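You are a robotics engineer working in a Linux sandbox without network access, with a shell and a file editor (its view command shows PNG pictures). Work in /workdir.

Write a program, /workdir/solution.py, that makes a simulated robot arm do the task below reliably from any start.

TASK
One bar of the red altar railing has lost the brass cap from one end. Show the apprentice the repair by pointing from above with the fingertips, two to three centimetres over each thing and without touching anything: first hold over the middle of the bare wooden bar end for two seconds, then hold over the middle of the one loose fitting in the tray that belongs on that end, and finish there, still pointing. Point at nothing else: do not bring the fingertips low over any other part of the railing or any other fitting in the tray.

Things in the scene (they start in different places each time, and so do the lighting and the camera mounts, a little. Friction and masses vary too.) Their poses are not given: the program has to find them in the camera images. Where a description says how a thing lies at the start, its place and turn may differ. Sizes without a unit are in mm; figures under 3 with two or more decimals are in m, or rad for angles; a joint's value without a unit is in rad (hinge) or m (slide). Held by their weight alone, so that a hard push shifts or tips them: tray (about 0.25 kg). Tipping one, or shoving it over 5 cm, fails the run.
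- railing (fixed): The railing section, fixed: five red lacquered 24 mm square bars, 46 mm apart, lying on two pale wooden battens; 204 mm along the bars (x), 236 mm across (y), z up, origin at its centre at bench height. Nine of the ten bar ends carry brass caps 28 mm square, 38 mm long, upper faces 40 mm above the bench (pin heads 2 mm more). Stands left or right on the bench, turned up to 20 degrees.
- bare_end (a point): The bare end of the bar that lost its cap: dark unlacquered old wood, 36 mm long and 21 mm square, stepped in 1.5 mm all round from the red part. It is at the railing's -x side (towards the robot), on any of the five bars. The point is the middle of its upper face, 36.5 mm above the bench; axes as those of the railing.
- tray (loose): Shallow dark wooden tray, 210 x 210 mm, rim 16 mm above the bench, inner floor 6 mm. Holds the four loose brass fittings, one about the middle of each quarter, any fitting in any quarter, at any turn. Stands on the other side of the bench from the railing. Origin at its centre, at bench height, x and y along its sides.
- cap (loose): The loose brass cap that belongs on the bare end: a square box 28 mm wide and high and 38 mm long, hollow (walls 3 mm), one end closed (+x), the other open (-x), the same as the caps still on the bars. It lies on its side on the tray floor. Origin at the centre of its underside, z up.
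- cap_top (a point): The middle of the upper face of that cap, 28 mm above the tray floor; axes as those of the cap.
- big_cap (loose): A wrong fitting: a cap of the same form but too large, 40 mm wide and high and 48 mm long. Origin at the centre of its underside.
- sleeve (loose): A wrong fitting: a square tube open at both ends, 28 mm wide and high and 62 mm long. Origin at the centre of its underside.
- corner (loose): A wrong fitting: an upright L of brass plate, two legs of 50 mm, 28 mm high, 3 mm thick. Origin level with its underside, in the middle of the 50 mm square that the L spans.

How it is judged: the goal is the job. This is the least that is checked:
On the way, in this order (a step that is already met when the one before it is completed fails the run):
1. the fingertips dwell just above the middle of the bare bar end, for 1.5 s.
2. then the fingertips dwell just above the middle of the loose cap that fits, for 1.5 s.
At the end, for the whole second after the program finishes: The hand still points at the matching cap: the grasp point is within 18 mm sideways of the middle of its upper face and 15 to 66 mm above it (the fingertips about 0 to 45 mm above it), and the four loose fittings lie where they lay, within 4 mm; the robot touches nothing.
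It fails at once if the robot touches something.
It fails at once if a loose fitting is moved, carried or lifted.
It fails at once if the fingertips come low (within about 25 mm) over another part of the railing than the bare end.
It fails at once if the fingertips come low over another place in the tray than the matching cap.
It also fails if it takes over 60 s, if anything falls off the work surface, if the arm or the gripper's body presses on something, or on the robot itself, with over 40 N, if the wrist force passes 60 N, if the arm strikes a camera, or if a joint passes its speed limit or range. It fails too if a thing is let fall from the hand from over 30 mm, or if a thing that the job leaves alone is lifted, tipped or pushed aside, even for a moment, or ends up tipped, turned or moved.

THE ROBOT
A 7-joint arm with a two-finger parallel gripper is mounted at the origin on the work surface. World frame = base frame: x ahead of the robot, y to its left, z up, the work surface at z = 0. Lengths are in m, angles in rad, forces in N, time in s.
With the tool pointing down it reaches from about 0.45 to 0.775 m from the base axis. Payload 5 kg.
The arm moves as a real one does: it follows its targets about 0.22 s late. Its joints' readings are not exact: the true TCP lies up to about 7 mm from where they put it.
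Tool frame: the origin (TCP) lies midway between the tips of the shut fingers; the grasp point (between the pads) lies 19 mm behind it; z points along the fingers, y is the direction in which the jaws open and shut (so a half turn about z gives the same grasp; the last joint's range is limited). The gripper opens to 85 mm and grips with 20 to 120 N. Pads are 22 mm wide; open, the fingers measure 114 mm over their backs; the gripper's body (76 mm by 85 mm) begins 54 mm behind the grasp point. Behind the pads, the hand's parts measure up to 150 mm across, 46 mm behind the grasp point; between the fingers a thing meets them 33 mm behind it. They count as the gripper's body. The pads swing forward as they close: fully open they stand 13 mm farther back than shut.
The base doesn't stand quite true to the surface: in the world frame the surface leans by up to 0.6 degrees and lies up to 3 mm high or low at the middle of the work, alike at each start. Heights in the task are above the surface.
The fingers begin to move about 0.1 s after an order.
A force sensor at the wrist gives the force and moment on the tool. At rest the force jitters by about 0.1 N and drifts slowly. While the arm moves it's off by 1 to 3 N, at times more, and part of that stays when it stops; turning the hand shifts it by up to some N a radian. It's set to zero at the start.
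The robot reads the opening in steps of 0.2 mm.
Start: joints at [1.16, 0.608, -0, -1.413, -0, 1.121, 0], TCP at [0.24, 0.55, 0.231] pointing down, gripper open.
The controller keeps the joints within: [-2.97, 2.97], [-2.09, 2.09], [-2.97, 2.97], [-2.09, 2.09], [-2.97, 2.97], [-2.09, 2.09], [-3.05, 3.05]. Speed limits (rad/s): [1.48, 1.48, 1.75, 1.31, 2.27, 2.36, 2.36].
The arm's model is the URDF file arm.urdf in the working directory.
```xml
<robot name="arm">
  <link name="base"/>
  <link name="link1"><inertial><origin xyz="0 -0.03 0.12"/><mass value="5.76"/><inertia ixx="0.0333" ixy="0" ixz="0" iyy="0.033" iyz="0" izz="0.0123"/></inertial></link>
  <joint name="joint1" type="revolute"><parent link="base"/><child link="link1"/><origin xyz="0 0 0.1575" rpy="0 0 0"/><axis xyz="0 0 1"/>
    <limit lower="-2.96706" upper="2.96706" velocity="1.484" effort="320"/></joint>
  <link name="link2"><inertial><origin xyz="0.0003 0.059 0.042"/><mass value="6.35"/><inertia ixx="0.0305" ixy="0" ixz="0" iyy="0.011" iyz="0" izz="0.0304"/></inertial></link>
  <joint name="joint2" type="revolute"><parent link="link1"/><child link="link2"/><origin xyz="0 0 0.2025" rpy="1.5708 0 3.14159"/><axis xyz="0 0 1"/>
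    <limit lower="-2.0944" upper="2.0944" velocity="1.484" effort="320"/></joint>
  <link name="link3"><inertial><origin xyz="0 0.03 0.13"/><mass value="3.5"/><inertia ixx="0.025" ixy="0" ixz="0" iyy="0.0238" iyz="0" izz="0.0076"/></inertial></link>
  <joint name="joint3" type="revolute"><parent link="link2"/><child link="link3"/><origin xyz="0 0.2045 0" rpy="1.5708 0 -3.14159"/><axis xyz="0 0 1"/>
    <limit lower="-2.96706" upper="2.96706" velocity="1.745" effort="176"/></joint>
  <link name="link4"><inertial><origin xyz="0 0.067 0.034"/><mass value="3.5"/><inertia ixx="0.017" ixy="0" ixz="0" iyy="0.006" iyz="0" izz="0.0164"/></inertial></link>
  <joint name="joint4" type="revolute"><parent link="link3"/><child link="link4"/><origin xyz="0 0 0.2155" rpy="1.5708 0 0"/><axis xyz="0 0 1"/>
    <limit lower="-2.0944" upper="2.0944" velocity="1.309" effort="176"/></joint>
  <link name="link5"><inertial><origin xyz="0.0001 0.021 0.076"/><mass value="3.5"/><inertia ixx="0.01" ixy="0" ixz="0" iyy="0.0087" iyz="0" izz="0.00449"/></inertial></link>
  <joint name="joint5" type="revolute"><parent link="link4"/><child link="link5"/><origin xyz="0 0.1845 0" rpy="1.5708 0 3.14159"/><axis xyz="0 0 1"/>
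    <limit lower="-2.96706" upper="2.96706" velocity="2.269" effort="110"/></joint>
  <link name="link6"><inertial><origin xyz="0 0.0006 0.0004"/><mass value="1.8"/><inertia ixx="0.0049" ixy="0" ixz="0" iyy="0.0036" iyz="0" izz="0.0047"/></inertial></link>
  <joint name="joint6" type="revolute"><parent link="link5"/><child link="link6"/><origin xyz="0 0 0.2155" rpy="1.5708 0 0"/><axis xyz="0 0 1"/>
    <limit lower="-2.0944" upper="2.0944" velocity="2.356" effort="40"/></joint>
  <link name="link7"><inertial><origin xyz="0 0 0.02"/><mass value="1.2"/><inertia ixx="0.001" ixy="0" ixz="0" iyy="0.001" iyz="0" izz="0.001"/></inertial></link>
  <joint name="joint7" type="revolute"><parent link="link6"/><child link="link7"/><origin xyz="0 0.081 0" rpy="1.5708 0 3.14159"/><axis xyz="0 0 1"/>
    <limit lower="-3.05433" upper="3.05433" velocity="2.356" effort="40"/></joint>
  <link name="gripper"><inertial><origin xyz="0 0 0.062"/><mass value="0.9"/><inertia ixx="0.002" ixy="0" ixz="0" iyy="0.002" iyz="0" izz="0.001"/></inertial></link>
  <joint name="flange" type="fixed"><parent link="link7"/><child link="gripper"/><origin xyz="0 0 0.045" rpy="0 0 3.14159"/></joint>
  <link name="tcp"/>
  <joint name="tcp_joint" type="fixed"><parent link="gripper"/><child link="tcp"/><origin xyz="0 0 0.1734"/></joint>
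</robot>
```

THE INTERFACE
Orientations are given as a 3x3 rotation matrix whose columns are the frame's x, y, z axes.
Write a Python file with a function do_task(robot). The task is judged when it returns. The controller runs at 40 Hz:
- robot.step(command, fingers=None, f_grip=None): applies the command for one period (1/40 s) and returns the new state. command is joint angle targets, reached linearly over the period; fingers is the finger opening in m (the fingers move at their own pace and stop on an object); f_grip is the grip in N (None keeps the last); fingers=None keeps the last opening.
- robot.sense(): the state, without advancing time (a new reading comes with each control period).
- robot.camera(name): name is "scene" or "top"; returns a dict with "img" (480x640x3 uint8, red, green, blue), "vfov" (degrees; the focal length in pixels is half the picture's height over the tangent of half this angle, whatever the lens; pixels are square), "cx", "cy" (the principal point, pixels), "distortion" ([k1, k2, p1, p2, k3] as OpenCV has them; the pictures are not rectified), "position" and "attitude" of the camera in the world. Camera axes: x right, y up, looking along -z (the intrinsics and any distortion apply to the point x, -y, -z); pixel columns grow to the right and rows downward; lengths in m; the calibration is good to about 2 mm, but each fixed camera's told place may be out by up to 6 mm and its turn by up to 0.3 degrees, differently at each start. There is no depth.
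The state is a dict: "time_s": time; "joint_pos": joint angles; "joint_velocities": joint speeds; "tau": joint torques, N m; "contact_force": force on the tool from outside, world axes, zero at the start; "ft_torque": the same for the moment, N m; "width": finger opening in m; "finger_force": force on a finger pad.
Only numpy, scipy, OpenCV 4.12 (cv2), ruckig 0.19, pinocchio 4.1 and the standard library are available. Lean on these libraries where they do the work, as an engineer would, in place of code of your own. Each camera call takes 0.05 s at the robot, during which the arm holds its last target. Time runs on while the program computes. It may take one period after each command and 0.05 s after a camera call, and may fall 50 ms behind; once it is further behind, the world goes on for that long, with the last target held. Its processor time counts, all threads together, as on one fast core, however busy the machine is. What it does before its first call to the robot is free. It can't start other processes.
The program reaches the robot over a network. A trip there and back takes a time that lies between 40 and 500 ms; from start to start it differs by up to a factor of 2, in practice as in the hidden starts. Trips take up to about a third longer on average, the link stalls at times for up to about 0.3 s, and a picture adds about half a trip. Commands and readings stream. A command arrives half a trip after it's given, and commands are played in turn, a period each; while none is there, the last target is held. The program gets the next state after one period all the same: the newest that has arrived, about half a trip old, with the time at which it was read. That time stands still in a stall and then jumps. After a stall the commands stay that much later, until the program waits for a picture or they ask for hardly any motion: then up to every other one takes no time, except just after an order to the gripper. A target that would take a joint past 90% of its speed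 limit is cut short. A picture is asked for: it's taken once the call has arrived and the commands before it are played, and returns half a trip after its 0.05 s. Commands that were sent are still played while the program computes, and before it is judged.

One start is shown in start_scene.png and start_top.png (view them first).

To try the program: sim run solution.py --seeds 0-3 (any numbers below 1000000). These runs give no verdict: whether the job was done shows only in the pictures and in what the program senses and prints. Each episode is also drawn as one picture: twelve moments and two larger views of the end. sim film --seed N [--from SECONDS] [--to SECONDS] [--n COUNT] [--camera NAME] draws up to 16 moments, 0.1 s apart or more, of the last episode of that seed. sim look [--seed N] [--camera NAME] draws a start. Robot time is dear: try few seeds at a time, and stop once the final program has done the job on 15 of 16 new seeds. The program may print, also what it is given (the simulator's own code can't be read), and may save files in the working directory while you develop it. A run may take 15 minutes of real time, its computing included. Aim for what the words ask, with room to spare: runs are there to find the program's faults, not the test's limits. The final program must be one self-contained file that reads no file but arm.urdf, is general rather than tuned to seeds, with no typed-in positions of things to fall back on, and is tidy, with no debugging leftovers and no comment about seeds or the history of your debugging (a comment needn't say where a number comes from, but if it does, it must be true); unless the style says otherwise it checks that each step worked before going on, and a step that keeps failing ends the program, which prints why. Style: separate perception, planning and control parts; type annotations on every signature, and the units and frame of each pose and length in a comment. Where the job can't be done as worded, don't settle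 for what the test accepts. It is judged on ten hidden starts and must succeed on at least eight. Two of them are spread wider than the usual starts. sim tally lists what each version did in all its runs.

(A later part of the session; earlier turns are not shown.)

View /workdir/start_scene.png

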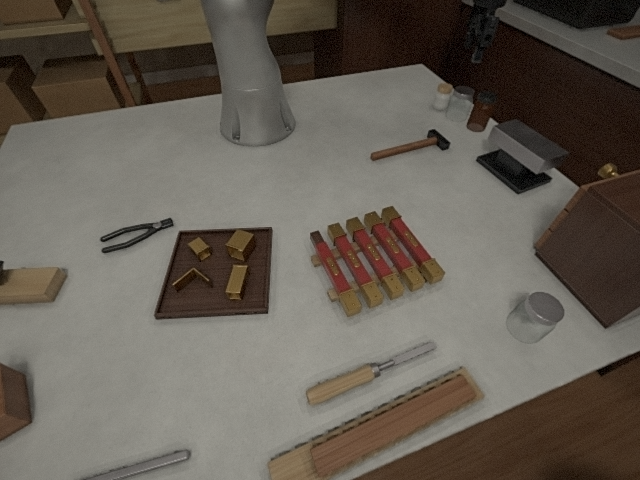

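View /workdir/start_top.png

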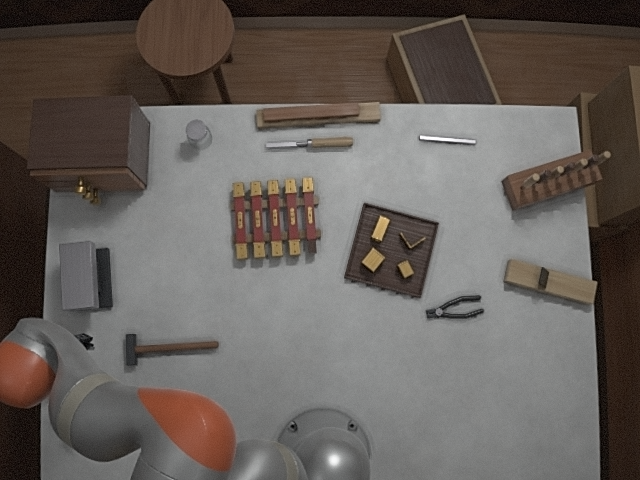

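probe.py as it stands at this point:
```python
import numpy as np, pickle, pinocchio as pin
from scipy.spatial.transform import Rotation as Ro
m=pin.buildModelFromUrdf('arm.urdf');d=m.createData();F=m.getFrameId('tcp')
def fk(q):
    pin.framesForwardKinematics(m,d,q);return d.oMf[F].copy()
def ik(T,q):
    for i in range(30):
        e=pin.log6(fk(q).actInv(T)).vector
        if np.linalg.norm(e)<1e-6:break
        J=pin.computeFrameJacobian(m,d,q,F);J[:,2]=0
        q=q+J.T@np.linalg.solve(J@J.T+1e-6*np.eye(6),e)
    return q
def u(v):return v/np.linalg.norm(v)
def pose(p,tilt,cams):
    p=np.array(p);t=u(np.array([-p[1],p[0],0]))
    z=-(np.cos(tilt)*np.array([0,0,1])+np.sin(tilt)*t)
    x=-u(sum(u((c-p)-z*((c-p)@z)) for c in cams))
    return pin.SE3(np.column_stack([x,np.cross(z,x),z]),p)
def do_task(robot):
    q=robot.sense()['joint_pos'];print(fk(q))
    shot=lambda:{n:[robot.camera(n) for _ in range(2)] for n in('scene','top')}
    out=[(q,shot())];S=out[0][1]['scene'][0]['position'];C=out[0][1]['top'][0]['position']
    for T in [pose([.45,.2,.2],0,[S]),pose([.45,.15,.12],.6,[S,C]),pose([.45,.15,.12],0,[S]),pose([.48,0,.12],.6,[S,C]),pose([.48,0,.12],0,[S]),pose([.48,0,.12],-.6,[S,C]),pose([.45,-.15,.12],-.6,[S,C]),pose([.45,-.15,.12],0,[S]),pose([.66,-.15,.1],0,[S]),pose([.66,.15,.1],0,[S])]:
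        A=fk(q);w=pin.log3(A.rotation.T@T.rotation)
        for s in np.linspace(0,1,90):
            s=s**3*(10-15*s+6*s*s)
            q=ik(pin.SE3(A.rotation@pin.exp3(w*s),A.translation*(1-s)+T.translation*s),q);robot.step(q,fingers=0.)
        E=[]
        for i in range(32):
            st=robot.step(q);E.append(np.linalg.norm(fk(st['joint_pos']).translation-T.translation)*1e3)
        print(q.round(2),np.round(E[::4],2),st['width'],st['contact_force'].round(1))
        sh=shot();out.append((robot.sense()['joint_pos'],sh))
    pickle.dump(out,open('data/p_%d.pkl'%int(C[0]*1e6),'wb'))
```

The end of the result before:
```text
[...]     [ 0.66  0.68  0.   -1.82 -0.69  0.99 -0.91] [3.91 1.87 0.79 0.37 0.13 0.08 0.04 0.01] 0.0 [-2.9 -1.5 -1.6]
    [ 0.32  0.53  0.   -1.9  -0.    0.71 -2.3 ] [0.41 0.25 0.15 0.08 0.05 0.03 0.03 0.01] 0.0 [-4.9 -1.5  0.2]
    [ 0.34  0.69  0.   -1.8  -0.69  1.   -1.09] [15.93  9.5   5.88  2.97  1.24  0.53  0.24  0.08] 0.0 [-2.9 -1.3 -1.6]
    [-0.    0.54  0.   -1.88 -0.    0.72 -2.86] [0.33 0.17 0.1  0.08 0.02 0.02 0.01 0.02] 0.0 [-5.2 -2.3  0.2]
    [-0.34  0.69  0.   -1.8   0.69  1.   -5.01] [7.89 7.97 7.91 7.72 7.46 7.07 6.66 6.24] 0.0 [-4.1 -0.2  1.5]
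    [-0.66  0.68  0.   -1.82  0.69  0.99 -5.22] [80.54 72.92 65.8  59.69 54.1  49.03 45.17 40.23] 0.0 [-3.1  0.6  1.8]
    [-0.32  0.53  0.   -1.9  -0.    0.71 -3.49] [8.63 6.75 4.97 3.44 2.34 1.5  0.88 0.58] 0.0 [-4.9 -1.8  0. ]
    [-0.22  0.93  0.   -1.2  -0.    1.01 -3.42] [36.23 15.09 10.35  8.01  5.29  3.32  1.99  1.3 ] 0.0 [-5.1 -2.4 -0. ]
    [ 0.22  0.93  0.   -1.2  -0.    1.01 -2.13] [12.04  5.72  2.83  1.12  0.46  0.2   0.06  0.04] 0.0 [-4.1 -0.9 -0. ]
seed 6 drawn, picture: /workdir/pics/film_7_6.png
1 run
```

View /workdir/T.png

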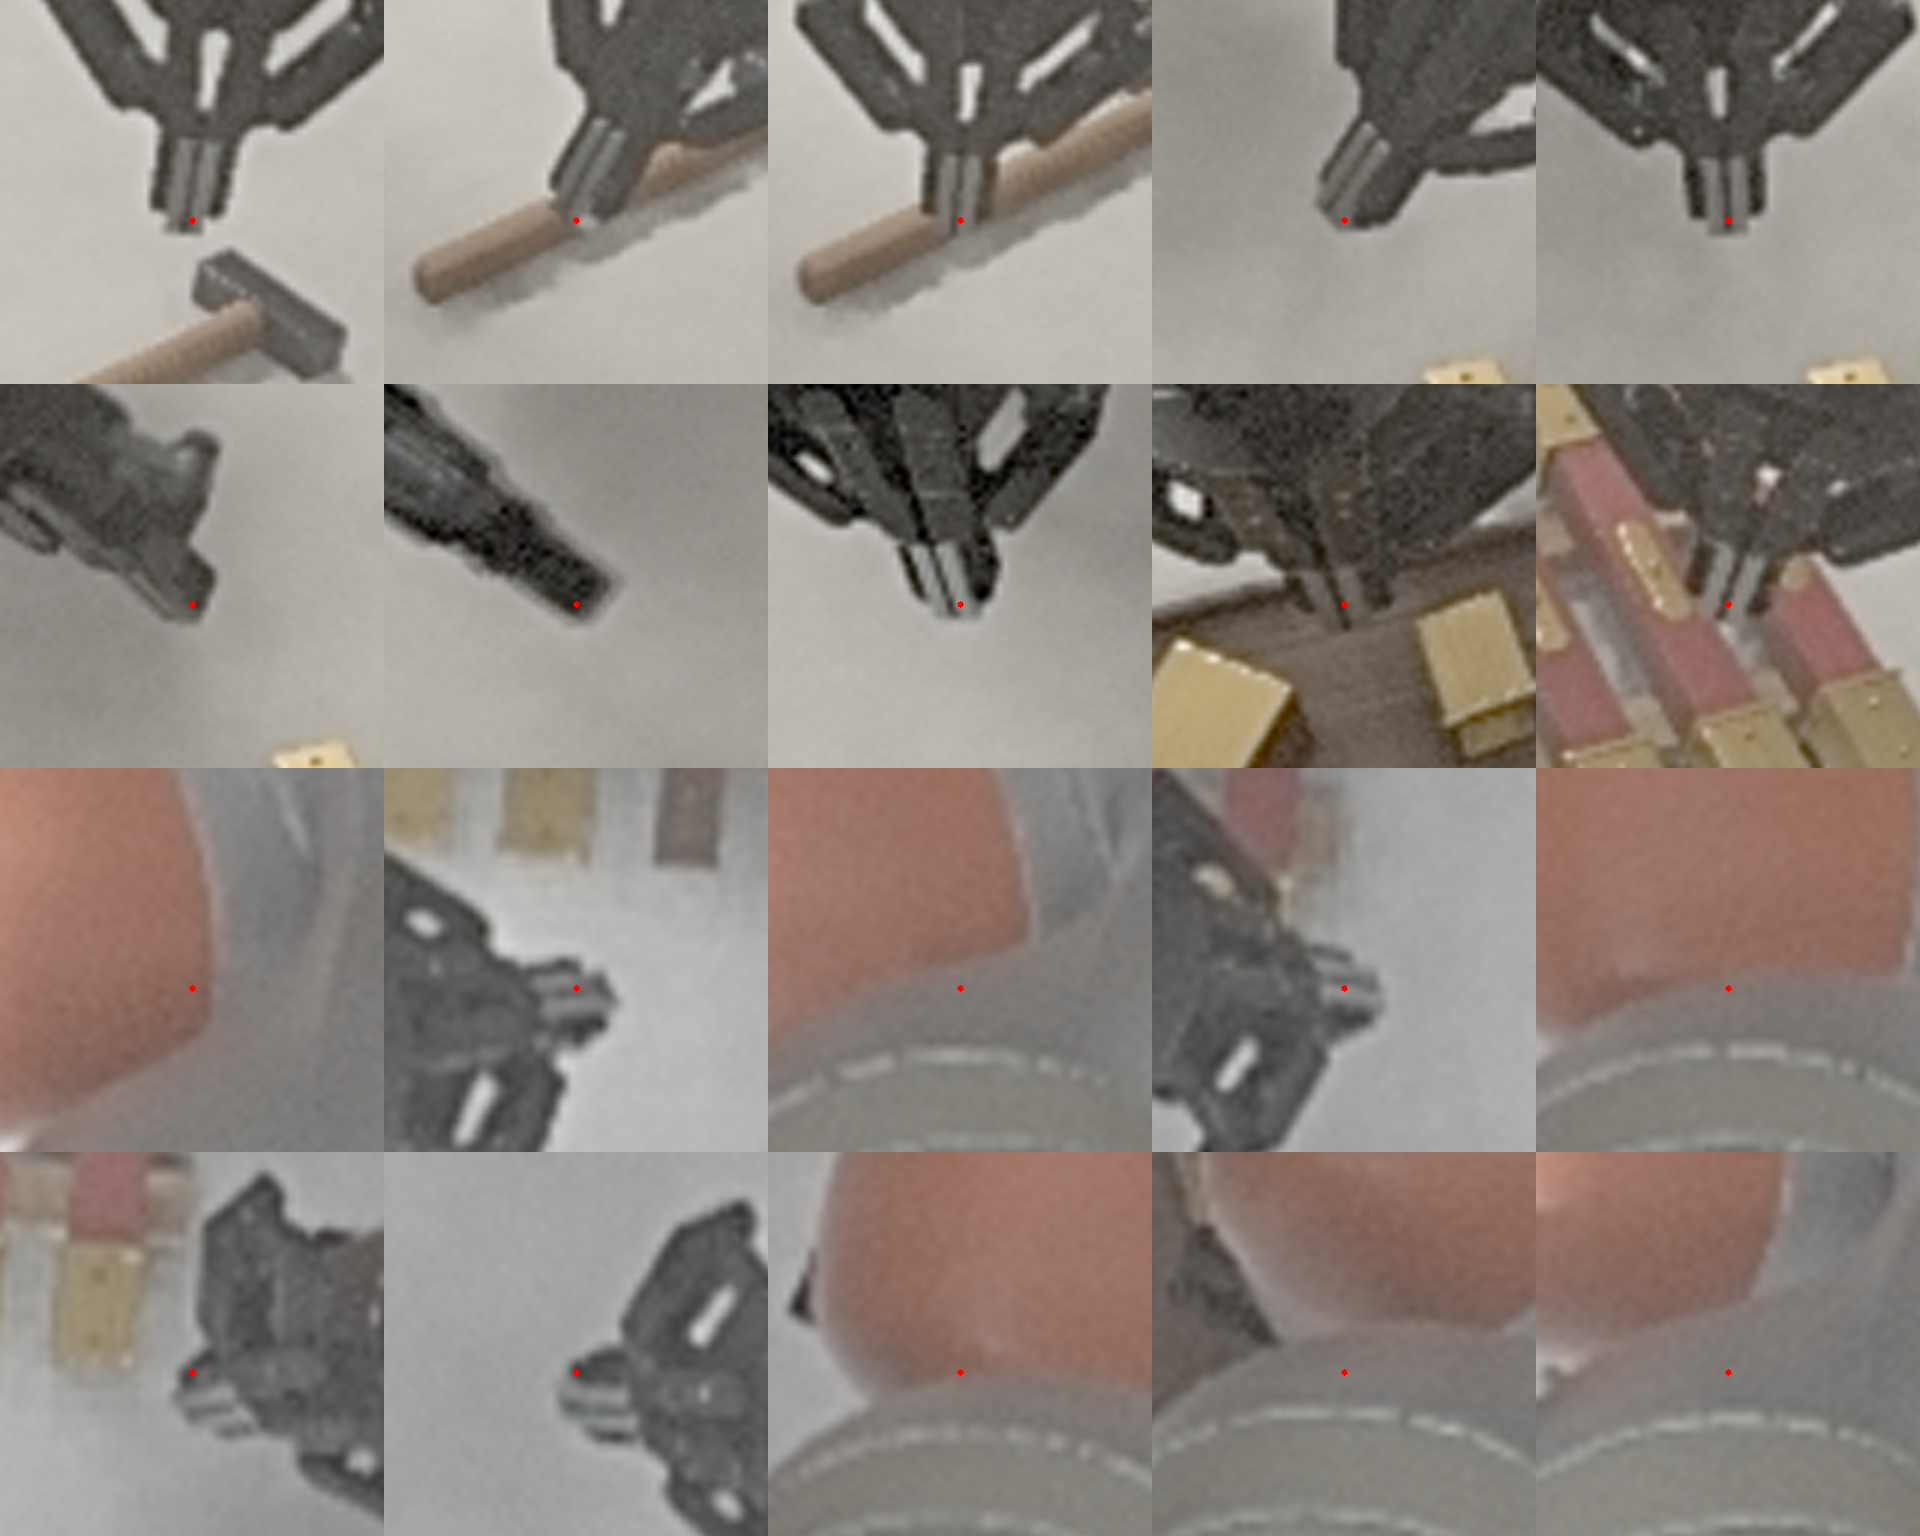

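```bash
cd /workdir; mv data/p_*.pkl data/old_probe.pkl; python3 - <<'E'
s=open('probe.py').read()
a=s.index("    for T in [");b=s.index("\n",a)
s=s[:a]+"    for T in poses(S,C):"+s[b:]
s=s.replace("x=-u(sum","x=u(sum").replace("def do_task","""def poses(S,C):
    p=np.array([.72,-.04,.33]);x=u(S-p);z=u(np.array([0,0,-1.])+x*x[2]);R=np.column_stack([x,np.cross(z,x),z])
    return [pose([.5,.2,.25],0,[S])]+[pin.SE3(R@pin.exp3(np.array([0,0,a])),p) for a in (0,.785,1.571)]+[pose([.48,0.03,.13],0,[S]),pose([.48,0.03,.13],.75,[S,C]),pose([.47,-.05,.13],0,[S]),pose([.47,-.1,.13],-.75,[S,C]),pose([.47,-.1,.13],0,[S])]
def do_task""")
open('probe.py','w').write(s)
from probe import *
q=np.array([1.16,.608,0,-1.413,0,1.121,0]);S=np.array([.95,-.13,.585])
for T in poses(S,np.array([.27,.02,1.67])):
    A=fk(q);w=pin.log3(A.rotation.T@T.rotation);Q=[]
    for s in np.linspace(0,1,90):
        s=s**3*(10-15*s+6*s*s);q=ik(pin.SE3(A.rotation@pin.exp3(w*s),A.translation*(1-s)+T.translation*s),q);Q.append(q)
    print(q.round(2),(abs(np.diff(Q,axis=0))*40/m.velocityLimit).max().round(2),(np.abs(Q)/m.upperPositionLimit).max().round(2),np.linalg.norm(d.oMi[6].translation-S))
E
```

```text
[ 0.38  0.46  0.   -1.6  -0.    1.08  1.01] 0.47 0.8 0.5591663002089724
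[ 0.07  0.43  0.   -1.67 -0.85  0.42  1.13] 0.29 0.8 0.4643975706718415
[ 0.07  0.43  0.   -1.67 -0.85  0.42  1.91] 0.28 0.8 0.46439757073387333
[ 0.07  0.43  0.   -1.67 -0.85  0.42  2.7 ] 0.28 0.88 0.46439757073381627
[ 0.06  0.52  0.   -1.87 -0.    0.74  0.39] 1.16 0.89 0.5202990007343716
[ 0.46  0.74  0.   -1.76 -0.77  1.13  2.19] 0.75 0.92 0.6488137081875849
[-0.11  0.51  0.   -1.9  -0.    0.73  0.06] 0.94 0.95 0.5108924878476194
[-0.61  0.74  0.   -1.76  0.77  1.13 -2.13] 0.96 0.95 0.5978374371289409
[-0.21  0.52  0.   -1.88 -0.    0.74 -0.15] 0.84 0.93 0.5054811544873828
```

```bash
cd /workdir; sed -i 's/np.linspace(0,1,90)/np.linspace(0,1,int(max(90,65*np.linalg.norm(w))))/' probe.py; sim run probe.py --seeds 7; cat > v2.py <<'E'
import pickle,glob,cv2,numpy as np
from probe import *
def proj(c,P):
    R=np.diag([1,-1,-1.])@c['attitude'].T;f=240/np.tan(np.radians(c['vfov']/2))
    return cv2.projectPoints(np.array(P,float),cv2.Rodrigues(R)[0],-R@c['position'],np.array([[f,0,c['cx']],[0,f,c['cy']],[0,0,1]]),c['distortion'])[0][:,0]
o=pickle.load(open(glob.glob('data/p_*')[0],'rb'))
L=[]
for i,n in((2,'scene'),(3,'scene'),(4,'scene'),(6,'top'),(8,'top'),(8,'scene')):
    q,s=o[i];im=np.mean([c['img'] for c in s[n]],0);im=(255*(im/255)**.6).astype('uint8');T=fk(q)
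    z=T.rotation[:,2];v=u(s[n][0]['position']-T.translation);a=u(np.cross(v,z));b=np.cross(a,v)
    A,B=np.meshgrid((np.arange(640)-320)/8e3,(np.arange(640)-480)/8e3)
    uv=proj(s[n][0],T.translation+A.reshape(-1,1)*a+B.reshape(-1,1)*b).reshape(640,640,2).astype('f4')
    w=cv2.remap(im,uv,None,cv2.INTER_CUBIC);w[::40,::4]=(0,255,0);w[::4,::40]=(0,255,0);cv2.circle(w,(320,480),3,(255,0,0),-1);L.append(w)
cv2.imwrite('T.png',np.vstack([np.hstack(L[:3]),np.hstack(L[3:])])[...,::-1])
E
python3 v2.py
```

View /workdir/T.png

```text
seed 7: ran (40.92 s, 0.05 s of it while the program computed)
  peaks (forces smoothed over 0.04 s; joint_speed as a share of its limit): {'wrist_N': 0.63, 'joint_speed': 0.89}
  printed:
      R =
        0.399343     0.916801 -1.78381e-05
        0.916801    -0.399343 -2.12489e-05
    -2.66046e-05  -7.8684e-06           -1
      p = 0.239598 0.550061 0.231307
    
    [ 0.38  0.46  0.   -1.6  -0.    1.08  1.05] [14.15  9.21  4.16  1.86  0.78  0.28  0.13  0.04] 0.0 [-1.4 -3.1  0.1]
    [ 0.1   0.46  0.   -1.61 -0.8   0.53  1.14] [12.49  6.67  2.81  1.18  0.56  0.19  0.1   0.04] 0.0 [-2.6 -2.4  0.7]
    [ 0.1   0.46  0.   -1.61 -0.8   0.53  1.93] [0.01 0.02 0.01 0.01 0.02 0.02 0.02 0.02] 0.0 [-3.8 -2.5 -0.3]
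    [ 0.1   0.46  0.   -1.61 -0.8   0.53  2.71] [0.02 0.01 0.   0.02 0.02 0.01 0.01 0.02] 0.0 [-4.7 -1.7 -1.5]
    [ 0.06  0.52  0.   -1.87 -0.    0.74  0.43] [6.5  3.07 1.37 0.58 0.23 0.1  0.05 0.  ] 0.0 [-0.7 -2.9 -0. ]
    [ 0.46  0.74  0.   -1.76 -0.77  1.13  2.2 ] [0.19 0.12 0.08 0.04 0.03 0.02 0.02 0.01] 0.0 [-2.9 -1.6  1.1]
    [-0.11  0.51  0.   -1.9  -0.    0.73  0.1 ] [3.94 1.96 0.95 0.36 0.15 0.07 0.04 0.01] 0.0 [-0.6 -2.7  0. ]
    [-0.61  0.74  0.   -1.76  0.77  1.13 -2.12] [1.98 0.96 0.42 0.19 0.07 0.05 0.02 0.  ] 0.0 [-0.2 -1.9  0.3]
    [-0.21  0.52  0.   -1.88 -0.    0.74 -0.11] [0.44 0.28 0.16 0.07 0.04 0.01 0.01 0.01] 0.0 [-0.5 -2.6 -0.1]
seed 7 drawn, picture: /workdir/pics/film_8_7.png
1 run
```

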